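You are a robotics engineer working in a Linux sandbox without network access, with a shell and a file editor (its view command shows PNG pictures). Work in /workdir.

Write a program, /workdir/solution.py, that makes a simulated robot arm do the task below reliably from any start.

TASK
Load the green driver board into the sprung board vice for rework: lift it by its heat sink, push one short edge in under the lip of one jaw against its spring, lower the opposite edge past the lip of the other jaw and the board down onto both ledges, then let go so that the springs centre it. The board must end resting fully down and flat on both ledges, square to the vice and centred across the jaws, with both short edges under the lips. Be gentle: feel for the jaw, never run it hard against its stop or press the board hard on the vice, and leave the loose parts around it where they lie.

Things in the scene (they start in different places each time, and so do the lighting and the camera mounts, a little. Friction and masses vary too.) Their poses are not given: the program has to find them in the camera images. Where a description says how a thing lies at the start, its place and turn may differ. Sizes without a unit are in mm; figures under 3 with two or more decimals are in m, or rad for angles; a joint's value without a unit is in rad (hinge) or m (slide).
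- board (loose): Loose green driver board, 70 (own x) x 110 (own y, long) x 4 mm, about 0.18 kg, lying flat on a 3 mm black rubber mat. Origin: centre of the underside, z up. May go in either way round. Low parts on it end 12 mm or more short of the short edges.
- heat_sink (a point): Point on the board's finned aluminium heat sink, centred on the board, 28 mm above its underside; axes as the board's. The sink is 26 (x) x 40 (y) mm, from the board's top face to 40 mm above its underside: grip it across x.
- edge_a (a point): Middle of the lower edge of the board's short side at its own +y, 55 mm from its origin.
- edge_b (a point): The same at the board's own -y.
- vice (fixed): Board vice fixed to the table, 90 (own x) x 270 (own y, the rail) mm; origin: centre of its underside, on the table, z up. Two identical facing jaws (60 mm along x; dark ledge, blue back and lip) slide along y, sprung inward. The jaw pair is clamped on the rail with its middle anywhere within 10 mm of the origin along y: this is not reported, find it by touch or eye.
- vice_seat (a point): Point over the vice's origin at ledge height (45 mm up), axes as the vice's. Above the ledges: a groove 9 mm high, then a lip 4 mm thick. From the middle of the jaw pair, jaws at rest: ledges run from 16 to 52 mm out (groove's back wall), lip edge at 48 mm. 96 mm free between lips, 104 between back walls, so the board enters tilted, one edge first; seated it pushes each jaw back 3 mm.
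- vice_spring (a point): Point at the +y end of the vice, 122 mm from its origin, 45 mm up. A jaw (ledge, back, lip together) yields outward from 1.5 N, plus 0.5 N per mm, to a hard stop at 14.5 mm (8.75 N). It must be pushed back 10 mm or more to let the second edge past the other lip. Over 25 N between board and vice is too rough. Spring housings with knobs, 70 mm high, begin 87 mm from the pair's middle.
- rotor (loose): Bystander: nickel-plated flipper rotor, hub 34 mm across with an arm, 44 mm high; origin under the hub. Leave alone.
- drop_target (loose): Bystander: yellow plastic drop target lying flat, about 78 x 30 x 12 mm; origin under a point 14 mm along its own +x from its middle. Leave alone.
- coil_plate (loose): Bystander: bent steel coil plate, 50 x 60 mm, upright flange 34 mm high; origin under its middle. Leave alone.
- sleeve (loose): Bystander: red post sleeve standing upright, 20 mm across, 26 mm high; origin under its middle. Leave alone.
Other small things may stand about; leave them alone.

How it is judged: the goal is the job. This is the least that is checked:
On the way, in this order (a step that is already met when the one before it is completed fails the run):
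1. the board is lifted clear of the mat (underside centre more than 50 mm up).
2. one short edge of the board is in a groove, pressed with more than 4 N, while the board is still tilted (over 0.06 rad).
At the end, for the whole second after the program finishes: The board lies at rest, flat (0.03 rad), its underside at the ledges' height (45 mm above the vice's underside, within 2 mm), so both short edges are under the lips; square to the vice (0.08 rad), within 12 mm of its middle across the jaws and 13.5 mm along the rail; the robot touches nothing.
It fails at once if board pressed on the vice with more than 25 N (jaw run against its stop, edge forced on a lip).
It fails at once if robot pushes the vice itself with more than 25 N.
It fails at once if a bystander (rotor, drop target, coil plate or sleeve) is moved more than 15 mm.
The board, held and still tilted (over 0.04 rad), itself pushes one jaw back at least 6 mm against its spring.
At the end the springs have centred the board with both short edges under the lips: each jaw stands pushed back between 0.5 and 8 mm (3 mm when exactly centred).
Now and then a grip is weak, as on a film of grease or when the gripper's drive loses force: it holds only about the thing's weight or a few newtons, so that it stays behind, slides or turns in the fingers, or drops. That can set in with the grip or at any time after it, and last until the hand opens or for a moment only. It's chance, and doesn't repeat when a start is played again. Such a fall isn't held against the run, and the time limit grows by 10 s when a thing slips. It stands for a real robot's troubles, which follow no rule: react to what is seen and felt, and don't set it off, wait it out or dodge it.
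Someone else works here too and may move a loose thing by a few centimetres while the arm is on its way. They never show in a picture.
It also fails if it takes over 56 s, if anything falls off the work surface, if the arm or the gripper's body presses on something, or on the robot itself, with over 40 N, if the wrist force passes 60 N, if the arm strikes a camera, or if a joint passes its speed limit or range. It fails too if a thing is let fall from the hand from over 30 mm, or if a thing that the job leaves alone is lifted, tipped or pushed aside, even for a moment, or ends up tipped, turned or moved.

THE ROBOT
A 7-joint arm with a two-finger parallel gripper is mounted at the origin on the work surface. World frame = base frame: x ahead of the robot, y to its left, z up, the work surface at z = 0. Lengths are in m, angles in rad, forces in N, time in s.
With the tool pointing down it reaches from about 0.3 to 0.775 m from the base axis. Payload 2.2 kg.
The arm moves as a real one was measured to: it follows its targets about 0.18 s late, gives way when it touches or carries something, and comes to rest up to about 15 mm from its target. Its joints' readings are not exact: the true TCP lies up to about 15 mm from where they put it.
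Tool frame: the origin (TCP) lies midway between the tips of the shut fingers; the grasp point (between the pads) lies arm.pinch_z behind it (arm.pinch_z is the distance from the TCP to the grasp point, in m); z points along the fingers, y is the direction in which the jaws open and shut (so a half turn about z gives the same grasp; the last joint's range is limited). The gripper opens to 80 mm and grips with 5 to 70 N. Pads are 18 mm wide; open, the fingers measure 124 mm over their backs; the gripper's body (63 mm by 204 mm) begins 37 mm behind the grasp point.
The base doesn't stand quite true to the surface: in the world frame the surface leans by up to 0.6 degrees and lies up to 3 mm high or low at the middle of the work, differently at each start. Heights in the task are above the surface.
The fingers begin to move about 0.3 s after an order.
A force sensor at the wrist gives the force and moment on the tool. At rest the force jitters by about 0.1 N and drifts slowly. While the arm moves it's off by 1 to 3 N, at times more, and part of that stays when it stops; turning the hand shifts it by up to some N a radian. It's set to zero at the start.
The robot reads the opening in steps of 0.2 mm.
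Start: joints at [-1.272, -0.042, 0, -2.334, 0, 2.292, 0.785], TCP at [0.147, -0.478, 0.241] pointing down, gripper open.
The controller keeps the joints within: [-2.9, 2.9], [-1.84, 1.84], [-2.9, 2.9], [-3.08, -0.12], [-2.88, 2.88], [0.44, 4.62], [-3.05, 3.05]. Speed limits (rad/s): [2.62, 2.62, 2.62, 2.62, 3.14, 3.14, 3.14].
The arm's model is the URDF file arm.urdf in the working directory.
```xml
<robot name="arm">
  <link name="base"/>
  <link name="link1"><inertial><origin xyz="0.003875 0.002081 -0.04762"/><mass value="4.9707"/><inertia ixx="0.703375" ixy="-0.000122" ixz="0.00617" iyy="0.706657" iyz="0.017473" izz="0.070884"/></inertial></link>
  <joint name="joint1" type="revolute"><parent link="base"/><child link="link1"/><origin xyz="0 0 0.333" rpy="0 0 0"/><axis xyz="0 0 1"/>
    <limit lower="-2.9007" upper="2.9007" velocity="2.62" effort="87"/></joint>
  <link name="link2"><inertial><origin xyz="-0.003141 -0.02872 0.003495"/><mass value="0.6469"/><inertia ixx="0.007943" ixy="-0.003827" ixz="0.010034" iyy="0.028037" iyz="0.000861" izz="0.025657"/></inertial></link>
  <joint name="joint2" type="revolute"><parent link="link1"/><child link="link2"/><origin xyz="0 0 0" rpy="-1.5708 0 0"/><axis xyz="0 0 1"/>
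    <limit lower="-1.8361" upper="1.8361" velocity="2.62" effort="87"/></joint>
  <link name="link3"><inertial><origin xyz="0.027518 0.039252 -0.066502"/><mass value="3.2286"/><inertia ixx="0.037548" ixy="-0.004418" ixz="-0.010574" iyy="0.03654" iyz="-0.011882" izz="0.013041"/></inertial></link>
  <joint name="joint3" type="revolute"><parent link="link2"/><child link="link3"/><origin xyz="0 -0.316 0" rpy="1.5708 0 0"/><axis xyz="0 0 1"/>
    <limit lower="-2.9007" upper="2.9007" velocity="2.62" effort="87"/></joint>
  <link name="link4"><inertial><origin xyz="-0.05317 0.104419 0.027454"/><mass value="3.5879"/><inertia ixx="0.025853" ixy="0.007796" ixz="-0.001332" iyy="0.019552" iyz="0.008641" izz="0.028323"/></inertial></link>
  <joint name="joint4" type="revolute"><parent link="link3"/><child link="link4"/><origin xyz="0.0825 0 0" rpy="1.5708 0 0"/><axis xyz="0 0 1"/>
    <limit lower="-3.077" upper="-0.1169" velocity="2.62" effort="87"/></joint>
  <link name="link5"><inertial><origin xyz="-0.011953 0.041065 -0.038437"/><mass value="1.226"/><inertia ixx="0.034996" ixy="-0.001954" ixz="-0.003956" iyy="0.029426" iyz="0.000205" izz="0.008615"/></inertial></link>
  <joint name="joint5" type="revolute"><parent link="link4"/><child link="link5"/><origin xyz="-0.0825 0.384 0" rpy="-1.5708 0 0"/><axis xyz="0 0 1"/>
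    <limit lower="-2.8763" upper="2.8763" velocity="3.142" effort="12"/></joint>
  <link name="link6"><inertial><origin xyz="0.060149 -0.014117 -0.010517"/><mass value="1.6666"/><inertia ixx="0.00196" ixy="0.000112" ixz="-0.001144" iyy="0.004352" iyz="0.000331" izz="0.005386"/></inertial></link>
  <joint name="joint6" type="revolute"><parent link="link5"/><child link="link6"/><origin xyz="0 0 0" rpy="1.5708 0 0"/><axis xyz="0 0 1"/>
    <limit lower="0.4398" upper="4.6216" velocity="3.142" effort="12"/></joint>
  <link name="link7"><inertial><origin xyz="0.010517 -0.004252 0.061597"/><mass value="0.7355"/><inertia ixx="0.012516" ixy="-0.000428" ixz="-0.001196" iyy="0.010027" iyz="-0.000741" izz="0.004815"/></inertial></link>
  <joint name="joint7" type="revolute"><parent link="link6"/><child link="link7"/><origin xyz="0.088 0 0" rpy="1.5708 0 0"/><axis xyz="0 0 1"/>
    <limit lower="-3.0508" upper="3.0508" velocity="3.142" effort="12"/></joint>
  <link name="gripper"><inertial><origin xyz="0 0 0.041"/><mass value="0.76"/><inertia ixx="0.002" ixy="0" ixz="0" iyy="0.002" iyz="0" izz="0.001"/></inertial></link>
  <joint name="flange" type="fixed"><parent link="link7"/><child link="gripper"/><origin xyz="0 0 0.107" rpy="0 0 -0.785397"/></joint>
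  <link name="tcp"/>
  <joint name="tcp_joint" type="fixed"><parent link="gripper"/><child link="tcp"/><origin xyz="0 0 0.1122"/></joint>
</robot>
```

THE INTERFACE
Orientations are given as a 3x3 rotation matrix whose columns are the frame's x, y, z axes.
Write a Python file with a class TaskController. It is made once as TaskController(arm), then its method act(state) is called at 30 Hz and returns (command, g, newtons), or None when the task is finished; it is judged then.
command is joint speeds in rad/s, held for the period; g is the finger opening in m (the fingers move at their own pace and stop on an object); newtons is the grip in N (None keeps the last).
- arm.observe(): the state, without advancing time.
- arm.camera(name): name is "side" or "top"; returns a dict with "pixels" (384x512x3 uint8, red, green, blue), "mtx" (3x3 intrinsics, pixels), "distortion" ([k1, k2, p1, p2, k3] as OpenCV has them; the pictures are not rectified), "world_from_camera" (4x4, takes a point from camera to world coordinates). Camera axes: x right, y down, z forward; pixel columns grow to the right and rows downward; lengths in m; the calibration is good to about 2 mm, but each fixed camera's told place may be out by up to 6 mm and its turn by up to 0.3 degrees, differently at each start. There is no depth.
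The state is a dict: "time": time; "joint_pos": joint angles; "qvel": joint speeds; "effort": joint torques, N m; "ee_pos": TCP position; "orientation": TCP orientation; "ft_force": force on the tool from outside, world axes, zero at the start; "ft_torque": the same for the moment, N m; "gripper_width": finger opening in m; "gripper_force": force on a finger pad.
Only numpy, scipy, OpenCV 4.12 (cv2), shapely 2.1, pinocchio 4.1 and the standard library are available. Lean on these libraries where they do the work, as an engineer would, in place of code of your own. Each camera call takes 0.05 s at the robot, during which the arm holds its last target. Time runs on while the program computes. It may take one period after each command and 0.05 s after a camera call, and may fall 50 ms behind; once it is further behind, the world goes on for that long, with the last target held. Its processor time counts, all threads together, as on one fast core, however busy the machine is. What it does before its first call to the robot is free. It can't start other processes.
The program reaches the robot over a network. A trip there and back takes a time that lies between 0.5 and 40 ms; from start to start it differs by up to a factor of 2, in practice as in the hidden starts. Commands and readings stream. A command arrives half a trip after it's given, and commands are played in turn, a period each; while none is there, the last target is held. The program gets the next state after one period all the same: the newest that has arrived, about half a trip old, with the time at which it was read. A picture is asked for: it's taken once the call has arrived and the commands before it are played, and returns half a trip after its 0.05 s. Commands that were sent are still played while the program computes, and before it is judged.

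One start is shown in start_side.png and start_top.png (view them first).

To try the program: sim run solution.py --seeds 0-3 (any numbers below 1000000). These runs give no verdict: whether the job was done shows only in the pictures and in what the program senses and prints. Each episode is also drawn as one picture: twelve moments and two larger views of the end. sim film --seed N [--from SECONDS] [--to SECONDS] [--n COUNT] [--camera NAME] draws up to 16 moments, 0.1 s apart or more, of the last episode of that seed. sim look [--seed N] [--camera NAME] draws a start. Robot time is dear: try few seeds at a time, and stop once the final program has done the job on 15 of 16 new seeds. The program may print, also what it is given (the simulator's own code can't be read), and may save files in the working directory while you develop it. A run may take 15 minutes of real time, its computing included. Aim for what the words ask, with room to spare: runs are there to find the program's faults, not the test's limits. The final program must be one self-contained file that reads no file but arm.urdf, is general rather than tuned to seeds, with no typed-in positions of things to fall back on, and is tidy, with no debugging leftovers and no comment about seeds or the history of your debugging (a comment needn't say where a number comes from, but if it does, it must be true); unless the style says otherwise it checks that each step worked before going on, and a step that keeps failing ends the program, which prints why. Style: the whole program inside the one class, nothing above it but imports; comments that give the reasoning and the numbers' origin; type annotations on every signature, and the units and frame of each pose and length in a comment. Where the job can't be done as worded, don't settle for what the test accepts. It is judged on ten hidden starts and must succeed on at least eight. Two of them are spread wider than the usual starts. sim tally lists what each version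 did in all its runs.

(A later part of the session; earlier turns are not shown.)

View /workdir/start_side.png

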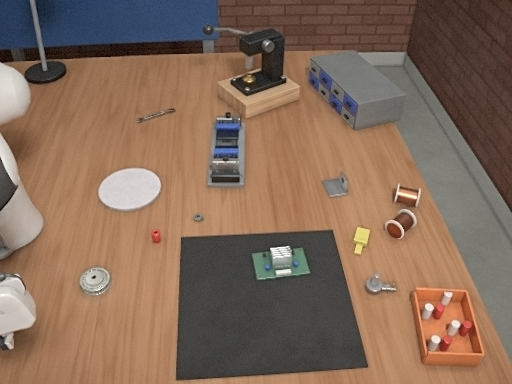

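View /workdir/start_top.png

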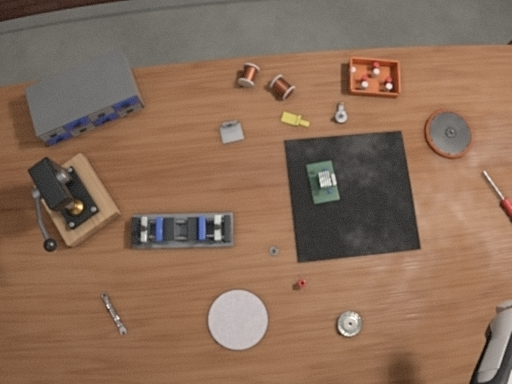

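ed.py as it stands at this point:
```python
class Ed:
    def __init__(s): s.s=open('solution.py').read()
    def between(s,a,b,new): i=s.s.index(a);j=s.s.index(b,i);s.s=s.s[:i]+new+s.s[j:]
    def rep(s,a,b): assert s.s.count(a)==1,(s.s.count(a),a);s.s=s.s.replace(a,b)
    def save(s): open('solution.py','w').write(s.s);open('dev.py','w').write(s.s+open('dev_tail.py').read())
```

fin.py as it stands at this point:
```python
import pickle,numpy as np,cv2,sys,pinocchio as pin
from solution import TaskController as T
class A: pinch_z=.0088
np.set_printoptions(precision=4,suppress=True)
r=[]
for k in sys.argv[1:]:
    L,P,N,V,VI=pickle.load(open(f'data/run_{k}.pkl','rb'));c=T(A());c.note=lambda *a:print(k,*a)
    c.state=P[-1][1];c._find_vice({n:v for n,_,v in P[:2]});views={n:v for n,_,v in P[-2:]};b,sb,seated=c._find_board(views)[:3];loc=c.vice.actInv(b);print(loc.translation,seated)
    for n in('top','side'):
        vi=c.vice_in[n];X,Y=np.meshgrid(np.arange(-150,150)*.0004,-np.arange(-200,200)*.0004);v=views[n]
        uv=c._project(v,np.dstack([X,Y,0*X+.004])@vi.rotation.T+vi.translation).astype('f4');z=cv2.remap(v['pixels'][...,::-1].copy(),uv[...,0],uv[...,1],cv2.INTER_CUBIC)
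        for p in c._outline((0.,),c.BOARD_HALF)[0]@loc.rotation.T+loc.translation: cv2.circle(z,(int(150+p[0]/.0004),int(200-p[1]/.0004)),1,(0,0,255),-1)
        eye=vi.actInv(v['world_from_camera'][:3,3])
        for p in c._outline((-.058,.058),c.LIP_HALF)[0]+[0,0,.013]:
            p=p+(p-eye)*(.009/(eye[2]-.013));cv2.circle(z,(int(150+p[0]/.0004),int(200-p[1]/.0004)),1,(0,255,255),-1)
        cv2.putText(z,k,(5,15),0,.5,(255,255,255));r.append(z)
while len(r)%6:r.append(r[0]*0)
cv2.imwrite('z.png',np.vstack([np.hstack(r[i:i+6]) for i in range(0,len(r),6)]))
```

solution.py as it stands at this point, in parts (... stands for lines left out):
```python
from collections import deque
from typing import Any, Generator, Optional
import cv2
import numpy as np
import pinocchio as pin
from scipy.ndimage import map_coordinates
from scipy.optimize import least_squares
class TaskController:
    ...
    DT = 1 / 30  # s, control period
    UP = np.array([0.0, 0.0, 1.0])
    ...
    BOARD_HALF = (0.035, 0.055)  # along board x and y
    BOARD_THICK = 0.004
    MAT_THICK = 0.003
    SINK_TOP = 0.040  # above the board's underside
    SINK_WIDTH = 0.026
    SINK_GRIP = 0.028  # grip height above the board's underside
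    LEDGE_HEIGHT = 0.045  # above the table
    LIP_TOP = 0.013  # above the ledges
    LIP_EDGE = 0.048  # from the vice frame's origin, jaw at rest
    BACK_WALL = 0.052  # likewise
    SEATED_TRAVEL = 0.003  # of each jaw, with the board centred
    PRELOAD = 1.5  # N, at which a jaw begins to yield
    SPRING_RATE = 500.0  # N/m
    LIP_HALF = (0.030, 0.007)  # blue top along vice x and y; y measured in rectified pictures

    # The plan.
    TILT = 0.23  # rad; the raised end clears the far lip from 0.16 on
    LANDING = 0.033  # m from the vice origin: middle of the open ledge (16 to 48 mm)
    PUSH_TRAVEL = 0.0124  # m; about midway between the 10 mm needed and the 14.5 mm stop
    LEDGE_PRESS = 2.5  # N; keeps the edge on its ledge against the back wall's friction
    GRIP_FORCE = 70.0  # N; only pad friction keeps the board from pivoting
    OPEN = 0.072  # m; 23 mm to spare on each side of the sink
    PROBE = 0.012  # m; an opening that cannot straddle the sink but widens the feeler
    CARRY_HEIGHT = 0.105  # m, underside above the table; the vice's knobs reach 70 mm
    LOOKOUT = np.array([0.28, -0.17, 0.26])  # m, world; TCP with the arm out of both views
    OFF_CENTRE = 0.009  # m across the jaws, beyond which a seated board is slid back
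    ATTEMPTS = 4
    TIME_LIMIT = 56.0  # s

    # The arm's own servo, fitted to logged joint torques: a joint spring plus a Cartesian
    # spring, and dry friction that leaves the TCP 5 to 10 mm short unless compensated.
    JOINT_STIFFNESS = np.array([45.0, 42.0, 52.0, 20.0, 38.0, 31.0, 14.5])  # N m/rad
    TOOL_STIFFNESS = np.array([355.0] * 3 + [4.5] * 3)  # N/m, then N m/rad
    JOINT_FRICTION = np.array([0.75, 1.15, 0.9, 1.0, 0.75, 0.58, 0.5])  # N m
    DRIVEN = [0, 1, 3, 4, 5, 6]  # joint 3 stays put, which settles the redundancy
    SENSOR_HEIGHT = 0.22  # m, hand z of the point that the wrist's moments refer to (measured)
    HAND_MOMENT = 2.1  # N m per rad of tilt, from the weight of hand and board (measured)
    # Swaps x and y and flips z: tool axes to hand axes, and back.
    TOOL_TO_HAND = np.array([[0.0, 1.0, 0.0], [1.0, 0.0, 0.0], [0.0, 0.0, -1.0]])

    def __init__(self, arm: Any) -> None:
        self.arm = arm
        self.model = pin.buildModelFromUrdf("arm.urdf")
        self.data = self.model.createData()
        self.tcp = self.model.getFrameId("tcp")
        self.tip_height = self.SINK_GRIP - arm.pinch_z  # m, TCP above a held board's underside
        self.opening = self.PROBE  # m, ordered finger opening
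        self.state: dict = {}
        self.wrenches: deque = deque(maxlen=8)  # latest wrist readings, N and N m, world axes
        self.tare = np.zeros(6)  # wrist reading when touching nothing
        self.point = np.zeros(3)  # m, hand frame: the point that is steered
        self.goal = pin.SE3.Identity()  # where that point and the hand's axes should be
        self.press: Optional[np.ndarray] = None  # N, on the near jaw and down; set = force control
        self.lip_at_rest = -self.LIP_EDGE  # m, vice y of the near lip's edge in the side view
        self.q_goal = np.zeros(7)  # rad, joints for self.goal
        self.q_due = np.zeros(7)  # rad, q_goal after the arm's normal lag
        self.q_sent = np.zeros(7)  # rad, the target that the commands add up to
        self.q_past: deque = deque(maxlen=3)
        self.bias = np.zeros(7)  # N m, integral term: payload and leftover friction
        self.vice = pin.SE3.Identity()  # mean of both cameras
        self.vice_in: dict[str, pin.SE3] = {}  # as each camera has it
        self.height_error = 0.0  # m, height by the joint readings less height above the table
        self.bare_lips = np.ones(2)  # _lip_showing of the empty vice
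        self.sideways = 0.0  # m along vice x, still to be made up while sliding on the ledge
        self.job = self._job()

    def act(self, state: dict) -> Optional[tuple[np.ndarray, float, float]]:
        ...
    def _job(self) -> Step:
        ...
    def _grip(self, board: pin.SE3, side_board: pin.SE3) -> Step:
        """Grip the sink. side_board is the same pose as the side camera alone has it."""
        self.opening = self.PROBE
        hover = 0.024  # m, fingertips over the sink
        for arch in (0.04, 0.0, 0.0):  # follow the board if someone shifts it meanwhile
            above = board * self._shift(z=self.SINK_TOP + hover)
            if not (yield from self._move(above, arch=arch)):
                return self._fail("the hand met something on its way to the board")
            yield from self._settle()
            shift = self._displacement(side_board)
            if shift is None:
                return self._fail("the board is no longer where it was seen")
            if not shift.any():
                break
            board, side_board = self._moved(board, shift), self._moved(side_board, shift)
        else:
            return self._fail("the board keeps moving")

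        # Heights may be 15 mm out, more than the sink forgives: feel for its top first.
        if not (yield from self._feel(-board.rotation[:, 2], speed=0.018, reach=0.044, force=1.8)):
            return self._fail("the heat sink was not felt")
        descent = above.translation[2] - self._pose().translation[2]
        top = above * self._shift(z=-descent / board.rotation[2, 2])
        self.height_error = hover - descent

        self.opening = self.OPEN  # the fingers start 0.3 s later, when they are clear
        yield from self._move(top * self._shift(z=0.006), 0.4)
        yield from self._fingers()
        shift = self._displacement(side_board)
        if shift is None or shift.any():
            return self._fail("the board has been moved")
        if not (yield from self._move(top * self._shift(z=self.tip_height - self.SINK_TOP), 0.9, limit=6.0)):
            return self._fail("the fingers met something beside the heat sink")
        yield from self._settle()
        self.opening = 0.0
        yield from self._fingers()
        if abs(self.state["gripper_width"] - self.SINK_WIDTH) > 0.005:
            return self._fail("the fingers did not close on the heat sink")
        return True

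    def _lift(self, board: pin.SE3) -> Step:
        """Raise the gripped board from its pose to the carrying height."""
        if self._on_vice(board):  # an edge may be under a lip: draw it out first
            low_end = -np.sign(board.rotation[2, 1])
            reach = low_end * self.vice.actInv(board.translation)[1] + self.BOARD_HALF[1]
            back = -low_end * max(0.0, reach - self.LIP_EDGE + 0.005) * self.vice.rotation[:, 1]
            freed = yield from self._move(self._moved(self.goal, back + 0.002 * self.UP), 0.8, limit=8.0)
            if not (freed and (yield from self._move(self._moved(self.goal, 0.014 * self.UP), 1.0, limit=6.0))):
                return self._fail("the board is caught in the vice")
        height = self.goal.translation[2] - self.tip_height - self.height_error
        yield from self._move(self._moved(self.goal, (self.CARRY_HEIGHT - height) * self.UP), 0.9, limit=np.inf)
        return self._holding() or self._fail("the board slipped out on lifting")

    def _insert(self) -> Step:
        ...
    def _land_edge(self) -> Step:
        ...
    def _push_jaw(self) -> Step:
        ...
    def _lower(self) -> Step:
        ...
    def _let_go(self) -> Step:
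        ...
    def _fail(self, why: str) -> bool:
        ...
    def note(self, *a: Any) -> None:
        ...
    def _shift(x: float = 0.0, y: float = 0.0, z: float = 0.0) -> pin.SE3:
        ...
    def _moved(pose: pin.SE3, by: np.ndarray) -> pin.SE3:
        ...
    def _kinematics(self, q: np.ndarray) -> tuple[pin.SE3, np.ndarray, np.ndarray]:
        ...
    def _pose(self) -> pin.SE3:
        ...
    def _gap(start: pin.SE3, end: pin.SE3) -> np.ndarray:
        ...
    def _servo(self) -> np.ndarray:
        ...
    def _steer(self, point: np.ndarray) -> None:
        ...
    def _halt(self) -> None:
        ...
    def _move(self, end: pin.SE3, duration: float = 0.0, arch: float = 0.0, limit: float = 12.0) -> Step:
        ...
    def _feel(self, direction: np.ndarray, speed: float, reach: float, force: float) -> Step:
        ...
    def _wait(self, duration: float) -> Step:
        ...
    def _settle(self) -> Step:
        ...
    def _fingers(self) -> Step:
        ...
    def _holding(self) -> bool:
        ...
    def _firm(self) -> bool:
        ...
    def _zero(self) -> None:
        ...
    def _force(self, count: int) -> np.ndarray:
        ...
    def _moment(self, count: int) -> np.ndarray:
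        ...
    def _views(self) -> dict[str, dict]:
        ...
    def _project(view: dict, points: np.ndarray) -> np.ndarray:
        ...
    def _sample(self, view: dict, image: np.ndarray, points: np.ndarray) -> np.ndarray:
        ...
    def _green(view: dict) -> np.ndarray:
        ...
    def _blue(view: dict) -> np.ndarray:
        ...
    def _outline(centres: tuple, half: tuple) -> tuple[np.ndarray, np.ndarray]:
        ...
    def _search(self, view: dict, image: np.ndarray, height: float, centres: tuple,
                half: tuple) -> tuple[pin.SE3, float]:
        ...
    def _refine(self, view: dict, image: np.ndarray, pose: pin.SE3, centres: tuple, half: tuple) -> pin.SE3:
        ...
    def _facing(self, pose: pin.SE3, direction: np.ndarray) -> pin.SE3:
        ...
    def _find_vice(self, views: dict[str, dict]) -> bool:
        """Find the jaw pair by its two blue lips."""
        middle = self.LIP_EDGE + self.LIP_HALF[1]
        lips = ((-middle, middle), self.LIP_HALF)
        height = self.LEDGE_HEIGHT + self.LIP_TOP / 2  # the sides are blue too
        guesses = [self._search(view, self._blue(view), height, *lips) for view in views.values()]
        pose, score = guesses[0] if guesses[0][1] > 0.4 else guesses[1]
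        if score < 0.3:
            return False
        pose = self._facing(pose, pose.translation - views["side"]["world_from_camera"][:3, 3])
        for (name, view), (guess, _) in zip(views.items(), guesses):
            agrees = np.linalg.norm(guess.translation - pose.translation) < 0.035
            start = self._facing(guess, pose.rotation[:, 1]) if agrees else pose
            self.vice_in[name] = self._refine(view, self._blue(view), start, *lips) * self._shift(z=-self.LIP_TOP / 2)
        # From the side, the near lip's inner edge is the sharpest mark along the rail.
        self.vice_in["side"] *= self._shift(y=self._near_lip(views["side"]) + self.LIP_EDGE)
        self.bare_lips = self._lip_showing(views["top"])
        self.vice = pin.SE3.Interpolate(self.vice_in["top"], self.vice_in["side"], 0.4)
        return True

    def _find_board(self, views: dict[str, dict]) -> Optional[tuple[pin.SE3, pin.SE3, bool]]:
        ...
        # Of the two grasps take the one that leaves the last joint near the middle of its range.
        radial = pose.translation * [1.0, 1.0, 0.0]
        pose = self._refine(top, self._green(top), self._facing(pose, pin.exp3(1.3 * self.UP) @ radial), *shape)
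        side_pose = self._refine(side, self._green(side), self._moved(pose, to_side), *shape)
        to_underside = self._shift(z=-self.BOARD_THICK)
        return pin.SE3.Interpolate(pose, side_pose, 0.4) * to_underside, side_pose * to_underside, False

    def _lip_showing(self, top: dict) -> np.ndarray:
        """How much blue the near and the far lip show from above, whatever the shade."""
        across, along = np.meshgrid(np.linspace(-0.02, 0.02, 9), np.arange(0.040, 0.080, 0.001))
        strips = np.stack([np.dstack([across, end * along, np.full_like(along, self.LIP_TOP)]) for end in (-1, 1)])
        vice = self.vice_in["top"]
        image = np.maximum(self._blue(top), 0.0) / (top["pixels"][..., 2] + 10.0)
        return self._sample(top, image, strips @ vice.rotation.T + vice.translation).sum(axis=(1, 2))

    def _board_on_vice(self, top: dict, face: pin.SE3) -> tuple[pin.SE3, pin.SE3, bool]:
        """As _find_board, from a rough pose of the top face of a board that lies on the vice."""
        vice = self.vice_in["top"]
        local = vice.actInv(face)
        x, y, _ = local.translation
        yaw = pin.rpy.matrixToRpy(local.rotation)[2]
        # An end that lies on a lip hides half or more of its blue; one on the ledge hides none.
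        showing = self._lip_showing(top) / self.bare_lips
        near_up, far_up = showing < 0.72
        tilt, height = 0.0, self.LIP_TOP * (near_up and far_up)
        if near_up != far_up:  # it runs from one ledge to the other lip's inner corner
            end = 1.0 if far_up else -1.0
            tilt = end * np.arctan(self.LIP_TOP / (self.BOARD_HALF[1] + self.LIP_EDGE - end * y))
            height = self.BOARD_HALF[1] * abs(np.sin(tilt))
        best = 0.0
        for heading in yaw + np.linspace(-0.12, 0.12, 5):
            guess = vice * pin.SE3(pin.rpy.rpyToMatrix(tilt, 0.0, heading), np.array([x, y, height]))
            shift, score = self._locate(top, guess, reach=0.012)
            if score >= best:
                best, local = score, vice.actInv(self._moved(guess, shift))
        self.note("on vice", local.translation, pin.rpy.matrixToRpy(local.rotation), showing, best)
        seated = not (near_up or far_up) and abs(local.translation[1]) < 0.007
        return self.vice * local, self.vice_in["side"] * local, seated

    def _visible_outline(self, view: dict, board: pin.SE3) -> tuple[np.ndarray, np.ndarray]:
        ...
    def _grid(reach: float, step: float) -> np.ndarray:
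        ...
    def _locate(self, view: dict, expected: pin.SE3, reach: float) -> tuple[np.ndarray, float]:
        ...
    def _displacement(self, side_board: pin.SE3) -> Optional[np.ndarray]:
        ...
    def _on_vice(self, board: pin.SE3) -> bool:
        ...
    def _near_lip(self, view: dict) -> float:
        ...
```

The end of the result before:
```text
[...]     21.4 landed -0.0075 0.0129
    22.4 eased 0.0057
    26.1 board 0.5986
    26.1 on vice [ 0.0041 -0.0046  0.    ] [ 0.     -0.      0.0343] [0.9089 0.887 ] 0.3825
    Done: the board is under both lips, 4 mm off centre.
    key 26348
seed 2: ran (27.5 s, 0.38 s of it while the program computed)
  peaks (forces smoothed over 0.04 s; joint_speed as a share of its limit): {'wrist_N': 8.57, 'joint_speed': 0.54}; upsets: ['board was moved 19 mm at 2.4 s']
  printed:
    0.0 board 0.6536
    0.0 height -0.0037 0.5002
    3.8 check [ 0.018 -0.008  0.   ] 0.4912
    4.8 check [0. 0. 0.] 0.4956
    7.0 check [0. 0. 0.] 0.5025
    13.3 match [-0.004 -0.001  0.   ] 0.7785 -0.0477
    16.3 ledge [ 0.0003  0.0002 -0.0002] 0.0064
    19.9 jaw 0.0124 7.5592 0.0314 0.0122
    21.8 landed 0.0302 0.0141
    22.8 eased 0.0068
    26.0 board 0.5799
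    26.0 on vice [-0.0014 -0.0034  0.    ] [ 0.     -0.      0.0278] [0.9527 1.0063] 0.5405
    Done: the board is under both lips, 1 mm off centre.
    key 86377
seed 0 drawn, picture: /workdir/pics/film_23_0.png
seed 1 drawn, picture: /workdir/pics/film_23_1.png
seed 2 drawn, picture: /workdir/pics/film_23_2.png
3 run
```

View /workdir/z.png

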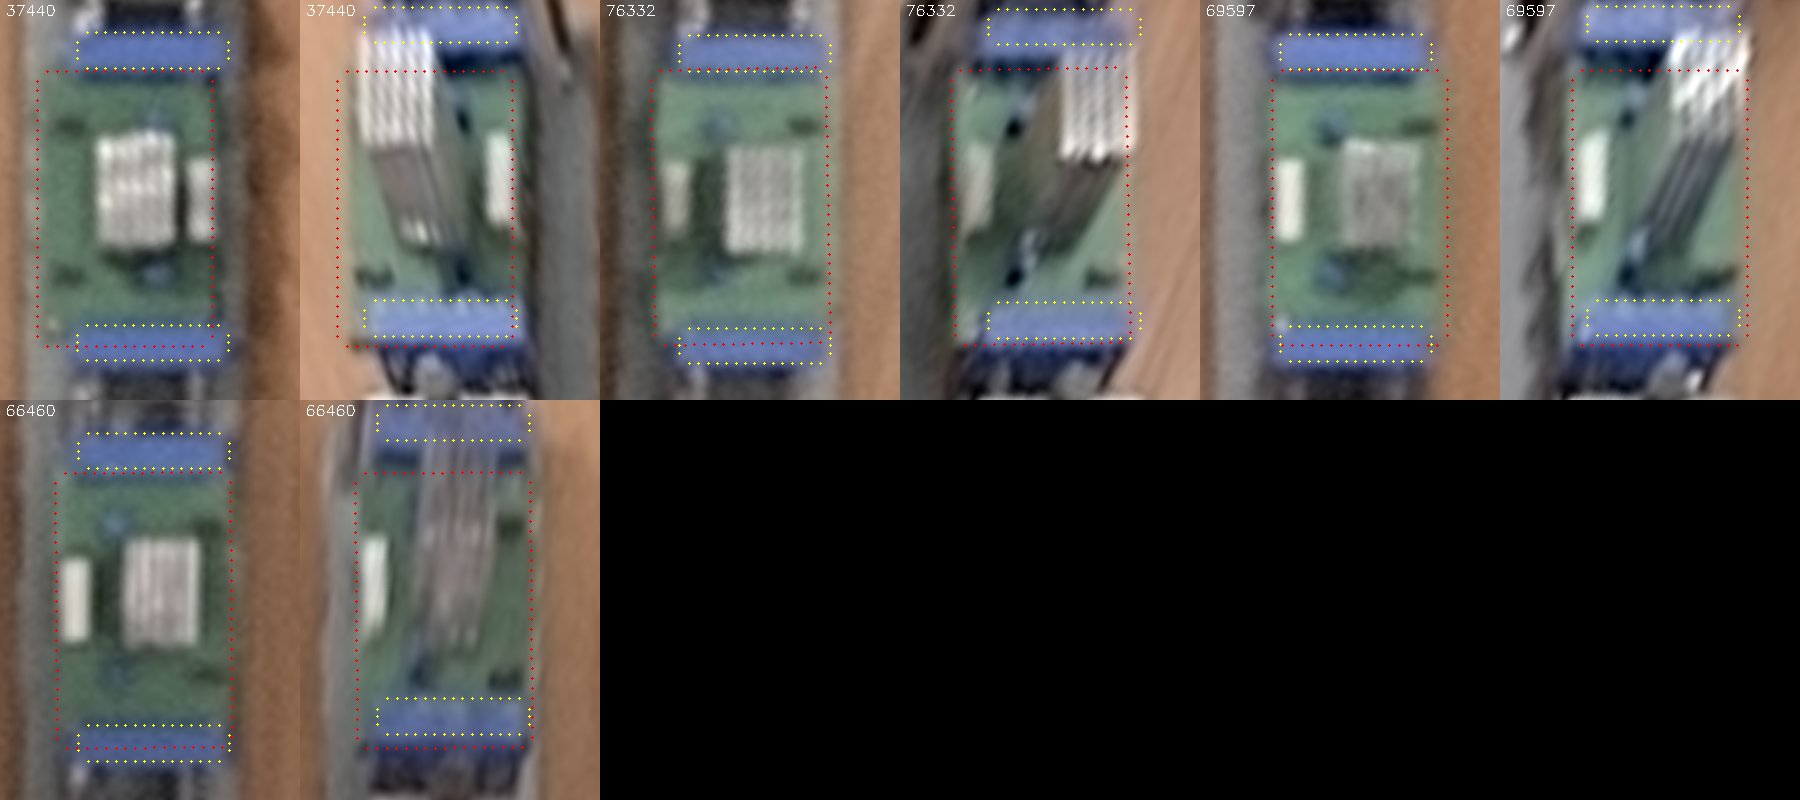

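```bash
cd /workdir; python3 - <<'E'
from ed import Ed
e=Ed();rep=e.rep
e.between("    def _lip_showing(","    def _board_on_vice",'''    def _lips(self, top: dict) -> tuple[np.ndarray, float]:
        """How much blue the near and the far lip show from above, whatever the shade, and the
        distance (m) between the middles of the two patches."""
        across, along = np.meshgrid(np.linspace(-0.02, 0.02, 9), np.arange(0.040, 0.080, 0.001))
        strips = np.stack([np.dstack([across, end * along, np.full_like(along, self.LIP_TOP)]) for end in (-1, 1)])
        vice = self.vice_in["top"]
        image = np.maximum(self._blue(top), 0.0) / (top["pixels"][..., 2] + 10.0)
        blue = self._sample(top, image, strips @ vice.rotation.T + vice.translation).sum(axis=2)
        amounts = blue.sum(axis=1) + 1e-9
        return amounts, float((blue @ along[:, 0] / amounts).sum())

''')
rep('self.bare_lips = self._lip_showing(views["top"])','self.bare_lips, self.bare_spacing = self._lips(views["top"])')
rep("        self.bare_lips = np.ones(2)  # _lip_showing of the empty vice\n","        self.bare_lips, self.bare_spacing = np.ones(2), 0.0  # _lips of the empty vice\n")
rep('''        showing = self._lip_showing(top) / self.bare_lips
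        near_up, far_up = showing < 0.72
''','''        amounts, spacing = self._lips(top)
        near_up, far_up = amounts < 0.72 * self.bare_lips
''')
rep("showing, best)","amounts / self.bare_lips, spacing - self.bare_spacing, best)")
rep("        seated = not (near_up or far_up) and abs(local.translation[1]) < 0.007\n","""        # Seated, it spreads the jaws by 6 mm; caught on the face of a lip, by 10 mm.
        seated = not (near_up or far_up) and 0.003 < spacing - self.bare_spacing < 0.009
""")
rep("reach - self.LIP_EDGE + 0.005","reach - self.LIP_EDGE + 0.008")
rep("PUSH_TRAVEL = 0.0124  # m; about midway","PUSH_TRAVEL = 0.0122  # m; midway")
rep("        hover = 0.024  # m, fingertips over the sink\n","""        hover = 0.027  # m, fingertips over the sink
        outward = board.translation * [1.0, 1.0, 0.0]
        board = self._moved(board, self.SHORTFALL * outward / np.linalg.norm(outward))
""")
rep("reach=0.044, force=1.8","reach=0.046, force=1.8")
rep("    SENSOR_HEIGHT =","    SHORTFALL = 0.006  # m; the true TCP is usually this much nearer the base than read (measured)\n    SENSOR_HEIGHT =")
e.save()
E
python3 fin.py 37440 76332 69597 66460 26348 86377 | grep "on vice"
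cat > weak_tail.py <<'E'

Logged=TaskController
class TaskController(Logged):
    # key: (stage, seconds after it starts, duration, hide the force drop)
    PLAN=PLANHERE
    t0=None;over=False;weak=False
    def act(s,st):
        if s.weak and s.plan[3] and st['gripper_force']>1: st=dict(st,gripper_force=69.)
        r=super().act(st)
        if r is None: return r
        s.plan=s.PLAN[int(abs(s.pics[0][2]['world_from_camera'][0,3])*1e7)%100000]
        if s.t0 is None and s.plan[0] in s.log[-1]['tag']: s.t0=st['time']+s.plan[1];print('weak at',s.t0,s.plan)
        if s.t0 and st['time']>s.t0 and (s.opening>0 or st['time']>s.t0+s.plan[2]): s.over=True
        s.weak=bool(s.t0 and st['time']>s.t0 and not s.over)
        return r[0],r[1],5. if s.weak else r[2]
E
(cat dev.py; sed "s/PLANHERE/{22080:('land',.6,99,1),69216:('push',2.2,99,1),70805:('lowe',.4,99,0),56511:('push',.5,.5,1)}/" weak_tail.py) > weak.py; sim run weak.py --seeds 6-9
```

```text
37440 on vice [-0.0047 -0.0034  0.    ] [ 0.     -0.      0.0005] [0.9105 0.9048] 0.00839925616147233 0.38625937700271606
76332 on vice [-0.0037 -0.0027  0.    ] [ 0.     -0.      0.0172] [0.8976 0.9121] 0.00898846301483304 0.3834324777126312
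69597 on vice [ 0.004  -0.0032  0.    ] [ 0.    -0.     0.003] [0.9074 0.9286] 0.009642270688884111 0.40798187255859375
66460 on vice [-0.0024 -0.0042  0.    ] [ 0.     -0.      0.0089] [0.9213 0.965 ] 0.008345352513688245 0.3364795446395874
26348 on vice [ 0.0041 -0.0046  0.    ] [ 0.     -0.      0.0343] [0.9089 0.887 ] 0.008002128674997236 0.3824615180492401
86377 on vice [-0.0014 -0.0034  0.    ] [ 0.     -0.      0.0278] [0.9527 1.0063] 0.009120415720876726 0.5405358672142029
seed 6: ran (50.28 s, 0.54 s of it while the program computed)
  peaks (forces smoothed over 0.04 s; joint_speed as a share of its limit): {'wrist_N': 8.31, 'joint_speed': 0.51}
  printed:
    0.0 board 0.5703
    0.0 height -0.0036 0.6626
    2.6 check [0.    0.002 0.   ] 0.709
    4.7 check [0.    0.002 0.   ] 0.7364
    10.9 match [-0.006  0.006  0.   ] 0.9407 -0.048
    13.7 ledge [ 0.0003 -0.0003  0.0019] 0.0097
    weak at 15.8917 ('push', 2.2, 99, 1)
    19.2 s: the jaw was not felt, or the board slid in the fingers.
    20.1 eased 0.0016
    23.7 board 0.5853
    23.7 on vice [0.0024 0.0048 0.0073] [ 0.1331 -0.      0.0176] [0.9221 0.0233] 0.0082 0.4133
    35.0 match [-0.004  0.005  0.   ] 0.923 -0.0481
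    38.0 ledge [ 0.0002 -0.0001 -0.0003] 0.0117
    41.6 jaw 0.0131 7.3828 0.0347 0.0056
    44.1 landed -0.0058 0.0138
    45.0 eased 0.0068
    48.7 board 0.5522
    48.7 on vice [ 0.0022 -0.0012  0.    ] [ 0.     -0.      0.0176] [0.91   0.9151] 0.008 0.2583
    Done: the board is under both lips, 2 mm off centre.
    key 69216
seed 7: ran (75.25 s, 0.68 s of it while the program computed)
  peaks (forces smoothed over 0.04 s; joint_speed as a share of its limit): {'wrist_N': 8.2, 'joint_speed': 0.48}
  printed:
    0.0 board 0.6442
    0.0 height -0.0064 0.5915
    2.5 check [0.    0.002 0.   ] 0.6653
    4.8 check [0.    0.002 0.   ] 0.7252
    weak at 8.55 ('land', 0.6, 99, 1)
    10.9 match [-0.012  0.002  0.   ] 0.7292 -0.0484
    13.7 ledge [0.0007 0.0003 0.0025] 0.0056
    19.2 s: the jaw was not felt, or the board slid in the fingers.
    20.2 eased 0.0019
    23.6 board 0.662
    23.6 on vice [-0.0031  0.0072  0.0074] [ 0.1352 -0.      0.0173] [0.9202 0.1345] 0.0092 0.5249
    33.8 s: the board dropped on the way.
    37.5 board 0.5819
    37.5 on vice [-0.0124  0.0229  0.0086] [ 0.1567 -0.      0.0173] [1.0106 0.046 ] -0.0011 0.6546
    46.8 s: the board slipped out on lifting.
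    50.5 board 0.6044
    50.5 on vice [-0.0213  0.019   0.008 ] [0.1458 0.     0.0173] [1.0151 0.1957] -0.0014 0.7248
    key 22080
    61.8 match [-0.011  0.006  0.   ] 0.6472 -0.0482
    64.7 ledge [0.0003 0.0001 0.0002] 0.0118
    68.6 jaw 0.0128 7.357 0.0341 0.0134
    71.5 landed -0.0316 0.0119
    72.4 eased 0.0055
    Done: both ledges were felt; there is no time left for a last look.
    key 22080
seed 8: ran (50.68 s, 0.54 s of it while the program computed)
  peaks (forces smoothed over 0.04 s; joint_speed as a share of its limit): {'wrist_N': 8.25, 'joint_speed': 0.47}; upsets: ['board was moved 16 mm at 1.7 s']
  printed:
    0.0 board 0.6701
    0.0 height 0.0039 0.6401
    2.7 check [0.008 0.014 0.   ] 0.5591
    3.8 check [0. 0. 0.] 0.5545
    6.0 check [0.002 0.    0.   ] 0.5933
    12.1 match [-0.011 -0.003  0.   ] 0.7208 -0.0483
    15.2 ledge [ 0.0002  0.0001 -0.0014] 0.0073
    18.9 jaw 0.0118 7.3986 0.0326 0.0017
    weak at 19.349999999999998 ('lowe', 0.4, 99, 0)
    19.4 s: the grip gave way while lowering.
    20.4 eased 0.0032
    23.9 board 0.6278
    23.9 on vice [-0.0035  0.0053  0.0073] [ 0.1323  0.     -0.0265] [0.8484 0.1491] 0.0098 0.4917
    35.6 match [-0.01  -0.007  0.   ] 0.7153 -0.0483
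    38.5 ledge [ 0.0002  0.0001 -0.0007] 0.007
    42.2 jaw 0.0118 7.3183 0.0329 0.0081
    44.6 landed -0.0073 0.012
    45.6 eased 0.0061
    49.1 board 0.5554
    49.1 on vice [-0.0026 -0.0038  0.    ] [ 0.     -0.      0.0335] [0.8601 0.9039] 0.0085 0.3306
    Done: the board is under both lips, 3 mm off centre.
    key 70805
seed 9: stopped at 56.00 s: out of time (56.0 s, 0.54 s of it while the program computed)
  peaks (forces smoothed over 0.04 s; joint_speed as a share of its limit): {'wrist_N': 9.79, 'joint_speed': 0.5}; upsets: ['board was moved 22 mm at 1.8 s']
  printed:
    0.0 board 0.6377
    0.0 height -0.0037 0.5529
    2.7 check [-0.018 -0.01   0.   ] 0.5341
    3.8 check [0. 0. 0.] 0.5314
    6.0 check [0. 0. 0.] 0.54
    11.9 match [-0.015  0.001  0.   ] 0.6592 -0.0488
    15.0 ledge [ 0.0002 -0.0002 -0.001 ] 0.0085
    weak at 15.4667 ('push', 0.5, 0.5, 1)
    18.0 jaw 0.0108 7.4277 0.0295 0.0026
    18.8 jaw 0.0114 7.8707 0.0303 0.0032
    20.8 landed 0.0264 0.0119
    21.9 eased 0.0056
    25.3 board 0.6105
    25.3 on vice [-0.0056 -0.0041  0.    ] [ 0.      0.     -0.0219] [0.8481 0.9273] 0.0093 0.3858
    33.5 s: the board is caught in the vice.
    36.8 board 0.6543
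    36.8 on vice [-0.0121 -0.0031  0.    ] [ 0.      0.     -0.0219] [0.8826 0.95  ] 0.0087 0.4898
    48.5 board 0.585
    48.5 on vice [-0.0008 -0.0035  0.    ] [ 0.      0.     -0.0328] [0.8811 0.9423] 0.0092 0.3903
    key 56511
seed 6 drawn, picture: /workdir/pics/film_27_6.png
seed 7 drawn, picture: /workdir/pics/film_27_7.png
seed 8 drawn, picture: /workdir/pics/film_27_8.png
seed 9 drawn, picture: /workdir/pics/film_27_9.png
4 run
```

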